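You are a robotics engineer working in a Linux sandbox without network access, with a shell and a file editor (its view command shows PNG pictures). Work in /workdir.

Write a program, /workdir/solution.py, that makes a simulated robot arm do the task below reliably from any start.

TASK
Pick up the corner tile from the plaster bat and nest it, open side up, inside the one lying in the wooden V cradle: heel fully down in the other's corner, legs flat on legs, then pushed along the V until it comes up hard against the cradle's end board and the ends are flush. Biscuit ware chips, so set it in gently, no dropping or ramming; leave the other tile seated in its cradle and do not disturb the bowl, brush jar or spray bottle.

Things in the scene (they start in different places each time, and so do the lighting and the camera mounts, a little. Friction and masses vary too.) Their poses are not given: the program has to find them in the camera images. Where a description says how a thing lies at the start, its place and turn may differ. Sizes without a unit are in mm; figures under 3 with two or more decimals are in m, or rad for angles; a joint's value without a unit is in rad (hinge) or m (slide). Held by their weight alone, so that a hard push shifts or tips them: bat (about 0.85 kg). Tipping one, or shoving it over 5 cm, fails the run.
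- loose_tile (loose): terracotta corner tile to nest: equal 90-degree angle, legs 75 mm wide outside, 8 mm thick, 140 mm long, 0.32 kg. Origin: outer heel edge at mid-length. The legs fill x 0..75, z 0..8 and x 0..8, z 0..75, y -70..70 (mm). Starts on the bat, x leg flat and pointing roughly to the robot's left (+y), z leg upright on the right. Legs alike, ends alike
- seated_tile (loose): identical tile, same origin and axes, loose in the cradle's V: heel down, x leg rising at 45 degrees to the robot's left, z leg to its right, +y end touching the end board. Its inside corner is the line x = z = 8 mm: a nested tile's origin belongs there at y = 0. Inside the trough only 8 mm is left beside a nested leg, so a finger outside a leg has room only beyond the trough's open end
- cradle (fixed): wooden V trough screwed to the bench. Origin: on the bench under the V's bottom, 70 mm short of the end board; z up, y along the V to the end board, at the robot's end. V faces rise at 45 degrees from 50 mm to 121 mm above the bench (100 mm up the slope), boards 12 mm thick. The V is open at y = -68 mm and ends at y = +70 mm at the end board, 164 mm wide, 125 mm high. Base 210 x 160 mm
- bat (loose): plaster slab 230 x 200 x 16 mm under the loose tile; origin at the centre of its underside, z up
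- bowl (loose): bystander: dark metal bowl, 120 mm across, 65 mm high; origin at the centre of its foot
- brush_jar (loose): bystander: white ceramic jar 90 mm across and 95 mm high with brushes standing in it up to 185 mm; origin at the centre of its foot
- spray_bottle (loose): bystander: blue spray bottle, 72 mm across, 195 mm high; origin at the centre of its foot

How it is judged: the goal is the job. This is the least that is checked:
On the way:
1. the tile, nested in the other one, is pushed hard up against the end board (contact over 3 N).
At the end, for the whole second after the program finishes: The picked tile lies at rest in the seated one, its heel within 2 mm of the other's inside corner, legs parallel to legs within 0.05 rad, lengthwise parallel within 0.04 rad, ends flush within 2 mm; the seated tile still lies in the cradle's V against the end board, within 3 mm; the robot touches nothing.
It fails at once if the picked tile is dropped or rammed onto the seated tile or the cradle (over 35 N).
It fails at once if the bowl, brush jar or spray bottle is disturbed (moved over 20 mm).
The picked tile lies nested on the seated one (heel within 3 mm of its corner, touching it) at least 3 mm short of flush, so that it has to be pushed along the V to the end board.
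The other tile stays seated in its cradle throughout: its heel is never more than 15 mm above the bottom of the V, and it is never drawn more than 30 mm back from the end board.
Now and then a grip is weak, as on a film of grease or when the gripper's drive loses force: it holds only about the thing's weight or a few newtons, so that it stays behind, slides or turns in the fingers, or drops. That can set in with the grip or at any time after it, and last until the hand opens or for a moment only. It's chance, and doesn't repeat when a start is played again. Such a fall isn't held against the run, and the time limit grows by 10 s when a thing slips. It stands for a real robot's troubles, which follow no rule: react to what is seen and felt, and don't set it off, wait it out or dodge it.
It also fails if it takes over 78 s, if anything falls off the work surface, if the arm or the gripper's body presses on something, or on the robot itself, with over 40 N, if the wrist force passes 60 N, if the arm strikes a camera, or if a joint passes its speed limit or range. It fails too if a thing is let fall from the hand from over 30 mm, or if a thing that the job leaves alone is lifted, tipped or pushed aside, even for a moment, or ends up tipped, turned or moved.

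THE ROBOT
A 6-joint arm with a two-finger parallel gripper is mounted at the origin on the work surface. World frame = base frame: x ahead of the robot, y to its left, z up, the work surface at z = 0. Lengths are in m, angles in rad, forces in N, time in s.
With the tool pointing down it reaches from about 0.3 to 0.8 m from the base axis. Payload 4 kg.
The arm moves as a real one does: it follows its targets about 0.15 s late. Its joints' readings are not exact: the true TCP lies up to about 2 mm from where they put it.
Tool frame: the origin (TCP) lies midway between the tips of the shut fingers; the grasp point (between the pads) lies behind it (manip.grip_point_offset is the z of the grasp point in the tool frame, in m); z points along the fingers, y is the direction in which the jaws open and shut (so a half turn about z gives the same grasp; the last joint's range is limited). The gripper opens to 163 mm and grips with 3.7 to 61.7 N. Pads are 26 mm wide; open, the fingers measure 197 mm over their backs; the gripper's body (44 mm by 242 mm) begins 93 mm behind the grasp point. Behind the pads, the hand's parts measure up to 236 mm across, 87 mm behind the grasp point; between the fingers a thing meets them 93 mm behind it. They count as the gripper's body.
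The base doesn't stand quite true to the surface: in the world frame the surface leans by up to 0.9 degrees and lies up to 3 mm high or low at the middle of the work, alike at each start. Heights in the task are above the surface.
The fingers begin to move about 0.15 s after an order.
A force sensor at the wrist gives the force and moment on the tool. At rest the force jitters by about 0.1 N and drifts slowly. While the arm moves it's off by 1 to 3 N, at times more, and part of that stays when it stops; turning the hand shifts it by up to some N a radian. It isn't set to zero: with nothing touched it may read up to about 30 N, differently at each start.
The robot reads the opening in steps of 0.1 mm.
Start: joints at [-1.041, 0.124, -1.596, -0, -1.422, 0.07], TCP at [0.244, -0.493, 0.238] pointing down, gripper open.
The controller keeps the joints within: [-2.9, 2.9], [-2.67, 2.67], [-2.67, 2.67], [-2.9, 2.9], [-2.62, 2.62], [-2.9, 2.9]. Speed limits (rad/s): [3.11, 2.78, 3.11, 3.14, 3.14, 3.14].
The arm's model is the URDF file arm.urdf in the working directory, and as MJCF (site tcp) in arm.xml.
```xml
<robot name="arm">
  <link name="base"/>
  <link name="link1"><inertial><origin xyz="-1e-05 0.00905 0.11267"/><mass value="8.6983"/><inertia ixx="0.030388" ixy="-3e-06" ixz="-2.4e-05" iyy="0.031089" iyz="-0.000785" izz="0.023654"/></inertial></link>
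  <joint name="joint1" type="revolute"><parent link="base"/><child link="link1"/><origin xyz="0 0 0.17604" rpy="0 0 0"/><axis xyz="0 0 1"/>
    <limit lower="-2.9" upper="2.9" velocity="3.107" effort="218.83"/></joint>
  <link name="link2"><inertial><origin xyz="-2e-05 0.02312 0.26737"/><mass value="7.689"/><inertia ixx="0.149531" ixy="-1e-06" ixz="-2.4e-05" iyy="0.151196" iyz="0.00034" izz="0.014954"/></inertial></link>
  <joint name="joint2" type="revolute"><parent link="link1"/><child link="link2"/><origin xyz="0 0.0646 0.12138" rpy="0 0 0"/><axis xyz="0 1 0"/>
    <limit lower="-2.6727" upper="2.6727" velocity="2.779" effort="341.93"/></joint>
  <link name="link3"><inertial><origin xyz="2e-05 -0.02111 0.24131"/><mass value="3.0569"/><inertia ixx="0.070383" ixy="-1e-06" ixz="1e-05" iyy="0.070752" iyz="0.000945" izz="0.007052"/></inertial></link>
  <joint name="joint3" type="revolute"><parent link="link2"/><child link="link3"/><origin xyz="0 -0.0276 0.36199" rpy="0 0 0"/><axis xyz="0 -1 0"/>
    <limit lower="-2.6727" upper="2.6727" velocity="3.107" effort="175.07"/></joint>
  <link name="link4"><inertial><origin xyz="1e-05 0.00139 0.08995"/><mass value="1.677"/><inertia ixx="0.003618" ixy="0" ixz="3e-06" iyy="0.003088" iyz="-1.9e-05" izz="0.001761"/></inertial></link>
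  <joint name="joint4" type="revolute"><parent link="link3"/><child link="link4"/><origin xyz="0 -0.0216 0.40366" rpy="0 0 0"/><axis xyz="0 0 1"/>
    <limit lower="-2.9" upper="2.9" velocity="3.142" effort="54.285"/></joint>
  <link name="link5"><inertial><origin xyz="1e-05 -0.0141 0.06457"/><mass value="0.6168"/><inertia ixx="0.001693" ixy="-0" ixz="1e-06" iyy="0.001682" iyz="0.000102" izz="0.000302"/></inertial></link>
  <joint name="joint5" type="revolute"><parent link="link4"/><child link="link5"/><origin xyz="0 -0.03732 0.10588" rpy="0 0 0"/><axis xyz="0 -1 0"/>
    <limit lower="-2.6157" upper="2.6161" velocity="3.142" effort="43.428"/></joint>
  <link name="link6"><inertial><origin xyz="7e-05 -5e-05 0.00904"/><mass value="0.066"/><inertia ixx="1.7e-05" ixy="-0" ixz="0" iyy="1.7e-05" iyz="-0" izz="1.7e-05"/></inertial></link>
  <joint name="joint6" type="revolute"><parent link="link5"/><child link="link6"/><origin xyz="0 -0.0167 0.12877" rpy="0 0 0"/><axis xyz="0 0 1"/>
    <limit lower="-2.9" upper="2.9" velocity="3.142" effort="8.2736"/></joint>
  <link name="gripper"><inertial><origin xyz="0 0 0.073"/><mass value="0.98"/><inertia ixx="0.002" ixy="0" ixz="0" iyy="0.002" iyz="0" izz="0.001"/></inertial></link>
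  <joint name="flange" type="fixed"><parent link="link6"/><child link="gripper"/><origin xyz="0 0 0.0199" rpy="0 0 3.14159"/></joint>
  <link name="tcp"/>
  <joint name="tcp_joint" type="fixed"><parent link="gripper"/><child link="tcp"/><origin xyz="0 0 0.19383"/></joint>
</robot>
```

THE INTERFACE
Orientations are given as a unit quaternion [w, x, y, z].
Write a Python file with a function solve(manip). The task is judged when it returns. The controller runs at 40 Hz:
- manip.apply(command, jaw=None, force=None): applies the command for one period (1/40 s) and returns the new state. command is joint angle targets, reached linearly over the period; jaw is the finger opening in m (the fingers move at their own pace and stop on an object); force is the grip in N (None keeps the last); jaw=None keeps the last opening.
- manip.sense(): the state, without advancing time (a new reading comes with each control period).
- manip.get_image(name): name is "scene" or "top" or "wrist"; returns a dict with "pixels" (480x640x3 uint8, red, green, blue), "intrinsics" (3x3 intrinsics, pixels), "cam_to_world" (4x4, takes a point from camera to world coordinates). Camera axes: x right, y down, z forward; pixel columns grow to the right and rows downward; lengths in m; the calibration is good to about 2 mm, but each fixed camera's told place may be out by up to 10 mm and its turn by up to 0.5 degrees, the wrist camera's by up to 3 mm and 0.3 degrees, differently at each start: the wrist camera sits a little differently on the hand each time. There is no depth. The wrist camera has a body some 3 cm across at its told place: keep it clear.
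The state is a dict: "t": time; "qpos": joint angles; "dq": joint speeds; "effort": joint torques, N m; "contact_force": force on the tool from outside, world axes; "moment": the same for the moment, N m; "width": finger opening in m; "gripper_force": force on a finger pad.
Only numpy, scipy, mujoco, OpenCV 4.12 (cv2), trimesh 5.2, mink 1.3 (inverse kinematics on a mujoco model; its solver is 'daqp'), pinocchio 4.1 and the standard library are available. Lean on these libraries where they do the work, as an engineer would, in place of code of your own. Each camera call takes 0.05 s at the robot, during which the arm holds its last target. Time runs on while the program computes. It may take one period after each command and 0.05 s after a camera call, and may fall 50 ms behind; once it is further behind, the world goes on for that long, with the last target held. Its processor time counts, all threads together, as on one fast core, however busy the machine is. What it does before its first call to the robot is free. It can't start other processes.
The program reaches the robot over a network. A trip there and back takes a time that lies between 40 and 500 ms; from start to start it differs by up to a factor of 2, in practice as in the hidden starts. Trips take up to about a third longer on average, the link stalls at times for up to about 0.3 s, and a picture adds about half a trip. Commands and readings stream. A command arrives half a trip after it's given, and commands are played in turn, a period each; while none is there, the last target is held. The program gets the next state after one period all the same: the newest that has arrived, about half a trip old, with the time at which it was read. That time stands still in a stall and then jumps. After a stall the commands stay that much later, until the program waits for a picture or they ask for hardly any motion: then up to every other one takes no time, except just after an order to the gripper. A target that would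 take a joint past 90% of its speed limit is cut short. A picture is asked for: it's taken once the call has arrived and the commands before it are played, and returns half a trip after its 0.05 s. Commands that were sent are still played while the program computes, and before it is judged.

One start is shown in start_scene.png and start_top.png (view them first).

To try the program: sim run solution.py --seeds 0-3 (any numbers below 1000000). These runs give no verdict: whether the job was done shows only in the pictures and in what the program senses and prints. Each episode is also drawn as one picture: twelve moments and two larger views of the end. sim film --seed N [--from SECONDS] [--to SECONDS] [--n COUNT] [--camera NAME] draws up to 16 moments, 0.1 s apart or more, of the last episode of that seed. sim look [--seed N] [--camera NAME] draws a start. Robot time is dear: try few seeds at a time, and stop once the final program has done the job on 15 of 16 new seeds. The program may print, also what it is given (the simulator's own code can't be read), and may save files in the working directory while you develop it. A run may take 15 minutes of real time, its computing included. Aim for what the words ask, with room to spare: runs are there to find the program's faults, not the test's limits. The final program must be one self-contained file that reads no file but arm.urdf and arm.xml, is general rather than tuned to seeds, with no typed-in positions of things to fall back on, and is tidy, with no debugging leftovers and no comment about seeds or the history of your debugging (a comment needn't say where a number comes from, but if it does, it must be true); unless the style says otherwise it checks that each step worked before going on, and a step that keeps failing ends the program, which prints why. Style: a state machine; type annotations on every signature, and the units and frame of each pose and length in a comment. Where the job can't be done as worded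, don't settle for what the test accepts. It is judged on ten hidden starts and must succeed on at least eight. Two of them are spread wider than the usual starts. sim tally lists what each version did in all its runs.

View /workdir/start_scene.png

View /workdir/start_top.png

```bash
cd /workdir; ls -la; cat arm.xml; sim --help; sim run --help; sim look --help; sim film --help; nproc; python -V
```

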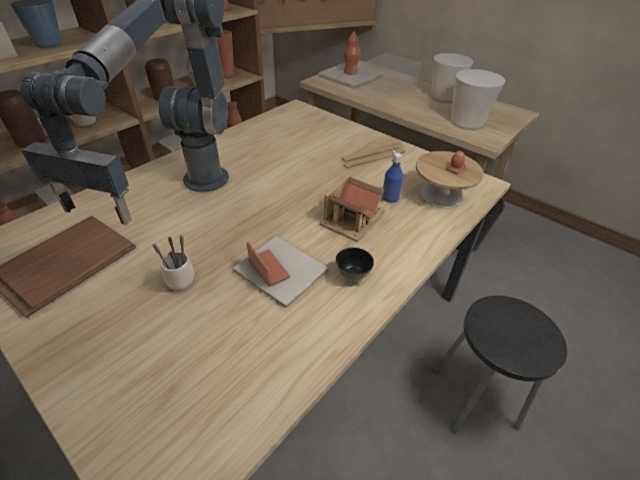

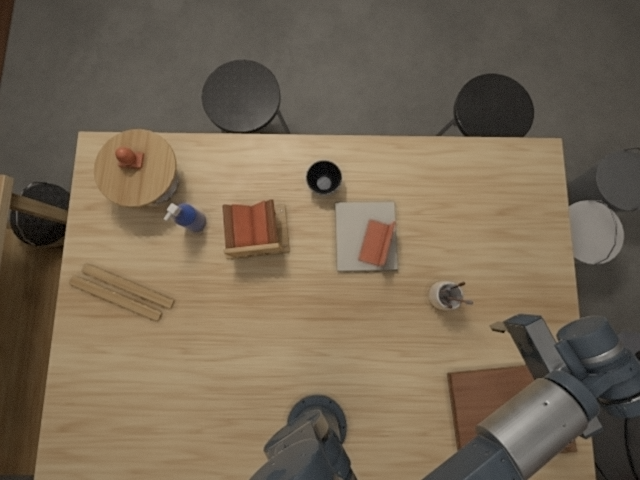

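```text
total 780
drwxr-xr-x  3 agent agent   4096 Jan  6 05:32 .
drwxr-xr-x 23 root  root    4096 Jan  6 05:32 ..
-rw-r--r--  1 agent agent   3061 Jan  1  1970 arm.urdf
-rw-r--r--  1 agent agent   2092 Jan  1  1970 arm.xml
drwxr-xr-x  2 agent agent   4096 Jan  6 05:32 pics
-rw-r--r--  1 agent agent 405407 Jan  1  1970 start_scene.png
-rw-r--r--  1 agent agent 370767 Jan  1  1970 start_top.png
<mujoco model="arm">
  <compiler angle="radian" eulerseq="XYZ"/>
  <worldbody>
    <body name="link1" pos="0 0 0.17604" euler="0 0 0">
      <joint name="joint1" axis="0 0 1" range="-2.9 2.9" armature="6.97"/>
      <inertial pos="-1e-05 0.00905 0.11267" mass="8.6983" fullinertia="0.030388 0.031089 0.023654 -3e-06 -2.4e-05 -0.000785"/>
      <body name="link2" pos="0 0.0646 0.12138" euler="0 0 0">
        <joint name="joint2" axis="0 1 0" range="-2.6727 2.6727" armature="19"/>
        <inertial pos="-2e-05 0.02312 0.26737" mass="7.689" fullinertia="0.149531 0.151196 0.014954 -1e-06 -2.4e-05 0.00034"/>
        <body name="link3" pos="0 -0.0276 0.36199" euler="0 0 0">
          <joint name="joint3" axis="0 -1 0" range="-2.6727 2.6727" armature="6.48"/>
          <inertial pos="2e-05 -0.02111 0.24131" mass="3.0569" fullinertia="0.070383 0.070752 0.007052 -1e-06 1e-05 0.000945"/>
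          <body name="link4" pos="0 -0.0216 0.40366" euler="0 0 0">
            <joint name="joint4" axis="0 0 1" range="-2.9 2.9" armature="0.36"/>
            <inertial pos="1e-05 0.00139 0.08995" mass="1.677" fullinertia="0.003618 0.003088 0.001761 0 3e-06 -1.9e-05"/>
            <body name="link5" pos="0 -0.03732 0.10588" euler="0 0 0">
              <joint name="joint5" axis="0 -1 0" range="-2.6157 2.6161" armature="0.337"/>
              <inertial pos="1e-05 -0.0141 0.06457" mass="0.6168" fullinertia="0.001693 0.001682 0.000302 -0 1e-06 0.000102"/>
              <body name="link6" pos="0 -0.0167 0.12877" euler="0 0 0">
                <joint name="joint6" axis="0 0 1" range="-2.9 2.9" armature="0.021"/>
                <inertial pos="7e-05 -5e-05 0.00904" mass="0.066" fullinertia="1.7e-05 1.7e-05 1.7e-05 -0 0 -0"/>
                <body name="gripper" pos="0 0 0.0199" euler="0 0 3.14159">
                  <inertial pos="0 0 0.073" mass="0.98" diaginertia="0.002 0.002 0.001"/>
                  <site name="tcp" pos="0 0 0.19383"/>
                </body>
              </body>
            </body>
          </body>
        </body>
      </body>
    </body>
  </worldbody>
</mujoco>usage: sim [-h] {run,look,film,tally} ...

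positional arguments:
  {run,look,film,tally}

options:
  -h, --help            show this help message and exit
usage: sim run [-h] [--seeds SEEDS] [--film] program

positional arguments:
  program

options:
  -h, --help     show this help message and exit
  --seeds SEEDS
  --film
usage: sim look [-h] [--seed SEED] [--camera CAMERA]

options:
  -h, --help       show this help message and exit
  --seed SEED
  --camera CAMERA
usage: sim film [-h] [--seed SEED] [--from START] [--to STOP] [--n N]
                [--camera CAMERA]

options:
  -h, --help       show this help message and exit
  --seed SEED
  --from START
  --to STOP
  --n N
  --camera CAMERA
4
Python 3.13.15
```

```bash
cd /workdir; for s in 1 2 3 4 5 6; do sim look --seed $s --camera top; done; sim look --seed 1 --camera wrist; sim look --seed 1; ls pics; sim tally; python -c "import matplotlib, PIL"
```

```text
picture: /workdir/pics/look_1.png
picture: /workdir/pics/look_2.png
picture: /workdir/pics/look_3.png
picture: /workdir/pics/look_4.png
picture: /workdir/pics/look_5.png
picture: /workdir/pics/look_6.png
picture: /workdir/pics/look_7.png
picture: /workdir/pics/look_8.png
look_1.png
look_2.png
look_3.png
look_4.png
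look_5.png
look_6.png
look_7.png
look_8.png
no runs yet
Traceback (most recent call last):
  File "<string>", line 1, in <module>
    import matplotlib, PIL
ModuleNotFoundError: No module named 'matplotlib'
```

```bash
cd /workdir; python -c "
import cv2,numpy as np
I=[cv2.imread(f'pics/look_{i}.png') for i in range(1,9)]
print([i.shape for i in I])
cv2.imwrite('m.png',np.vstack([np.hstack(I[0:3]),np.hstack(I[3:6])]))
cv2.imwrite('m2.png',np.hstack(I[6:8]))"
```

View /workdir/m.png

View /workdir/m2.png

```text
[(480, 640, 3), (480, 640, 3), (480, 640, 3), (480, 640, 3), (480, 640, 3), (480, 640, 3), (480, 640, 3), (480, 640, 3)]
```

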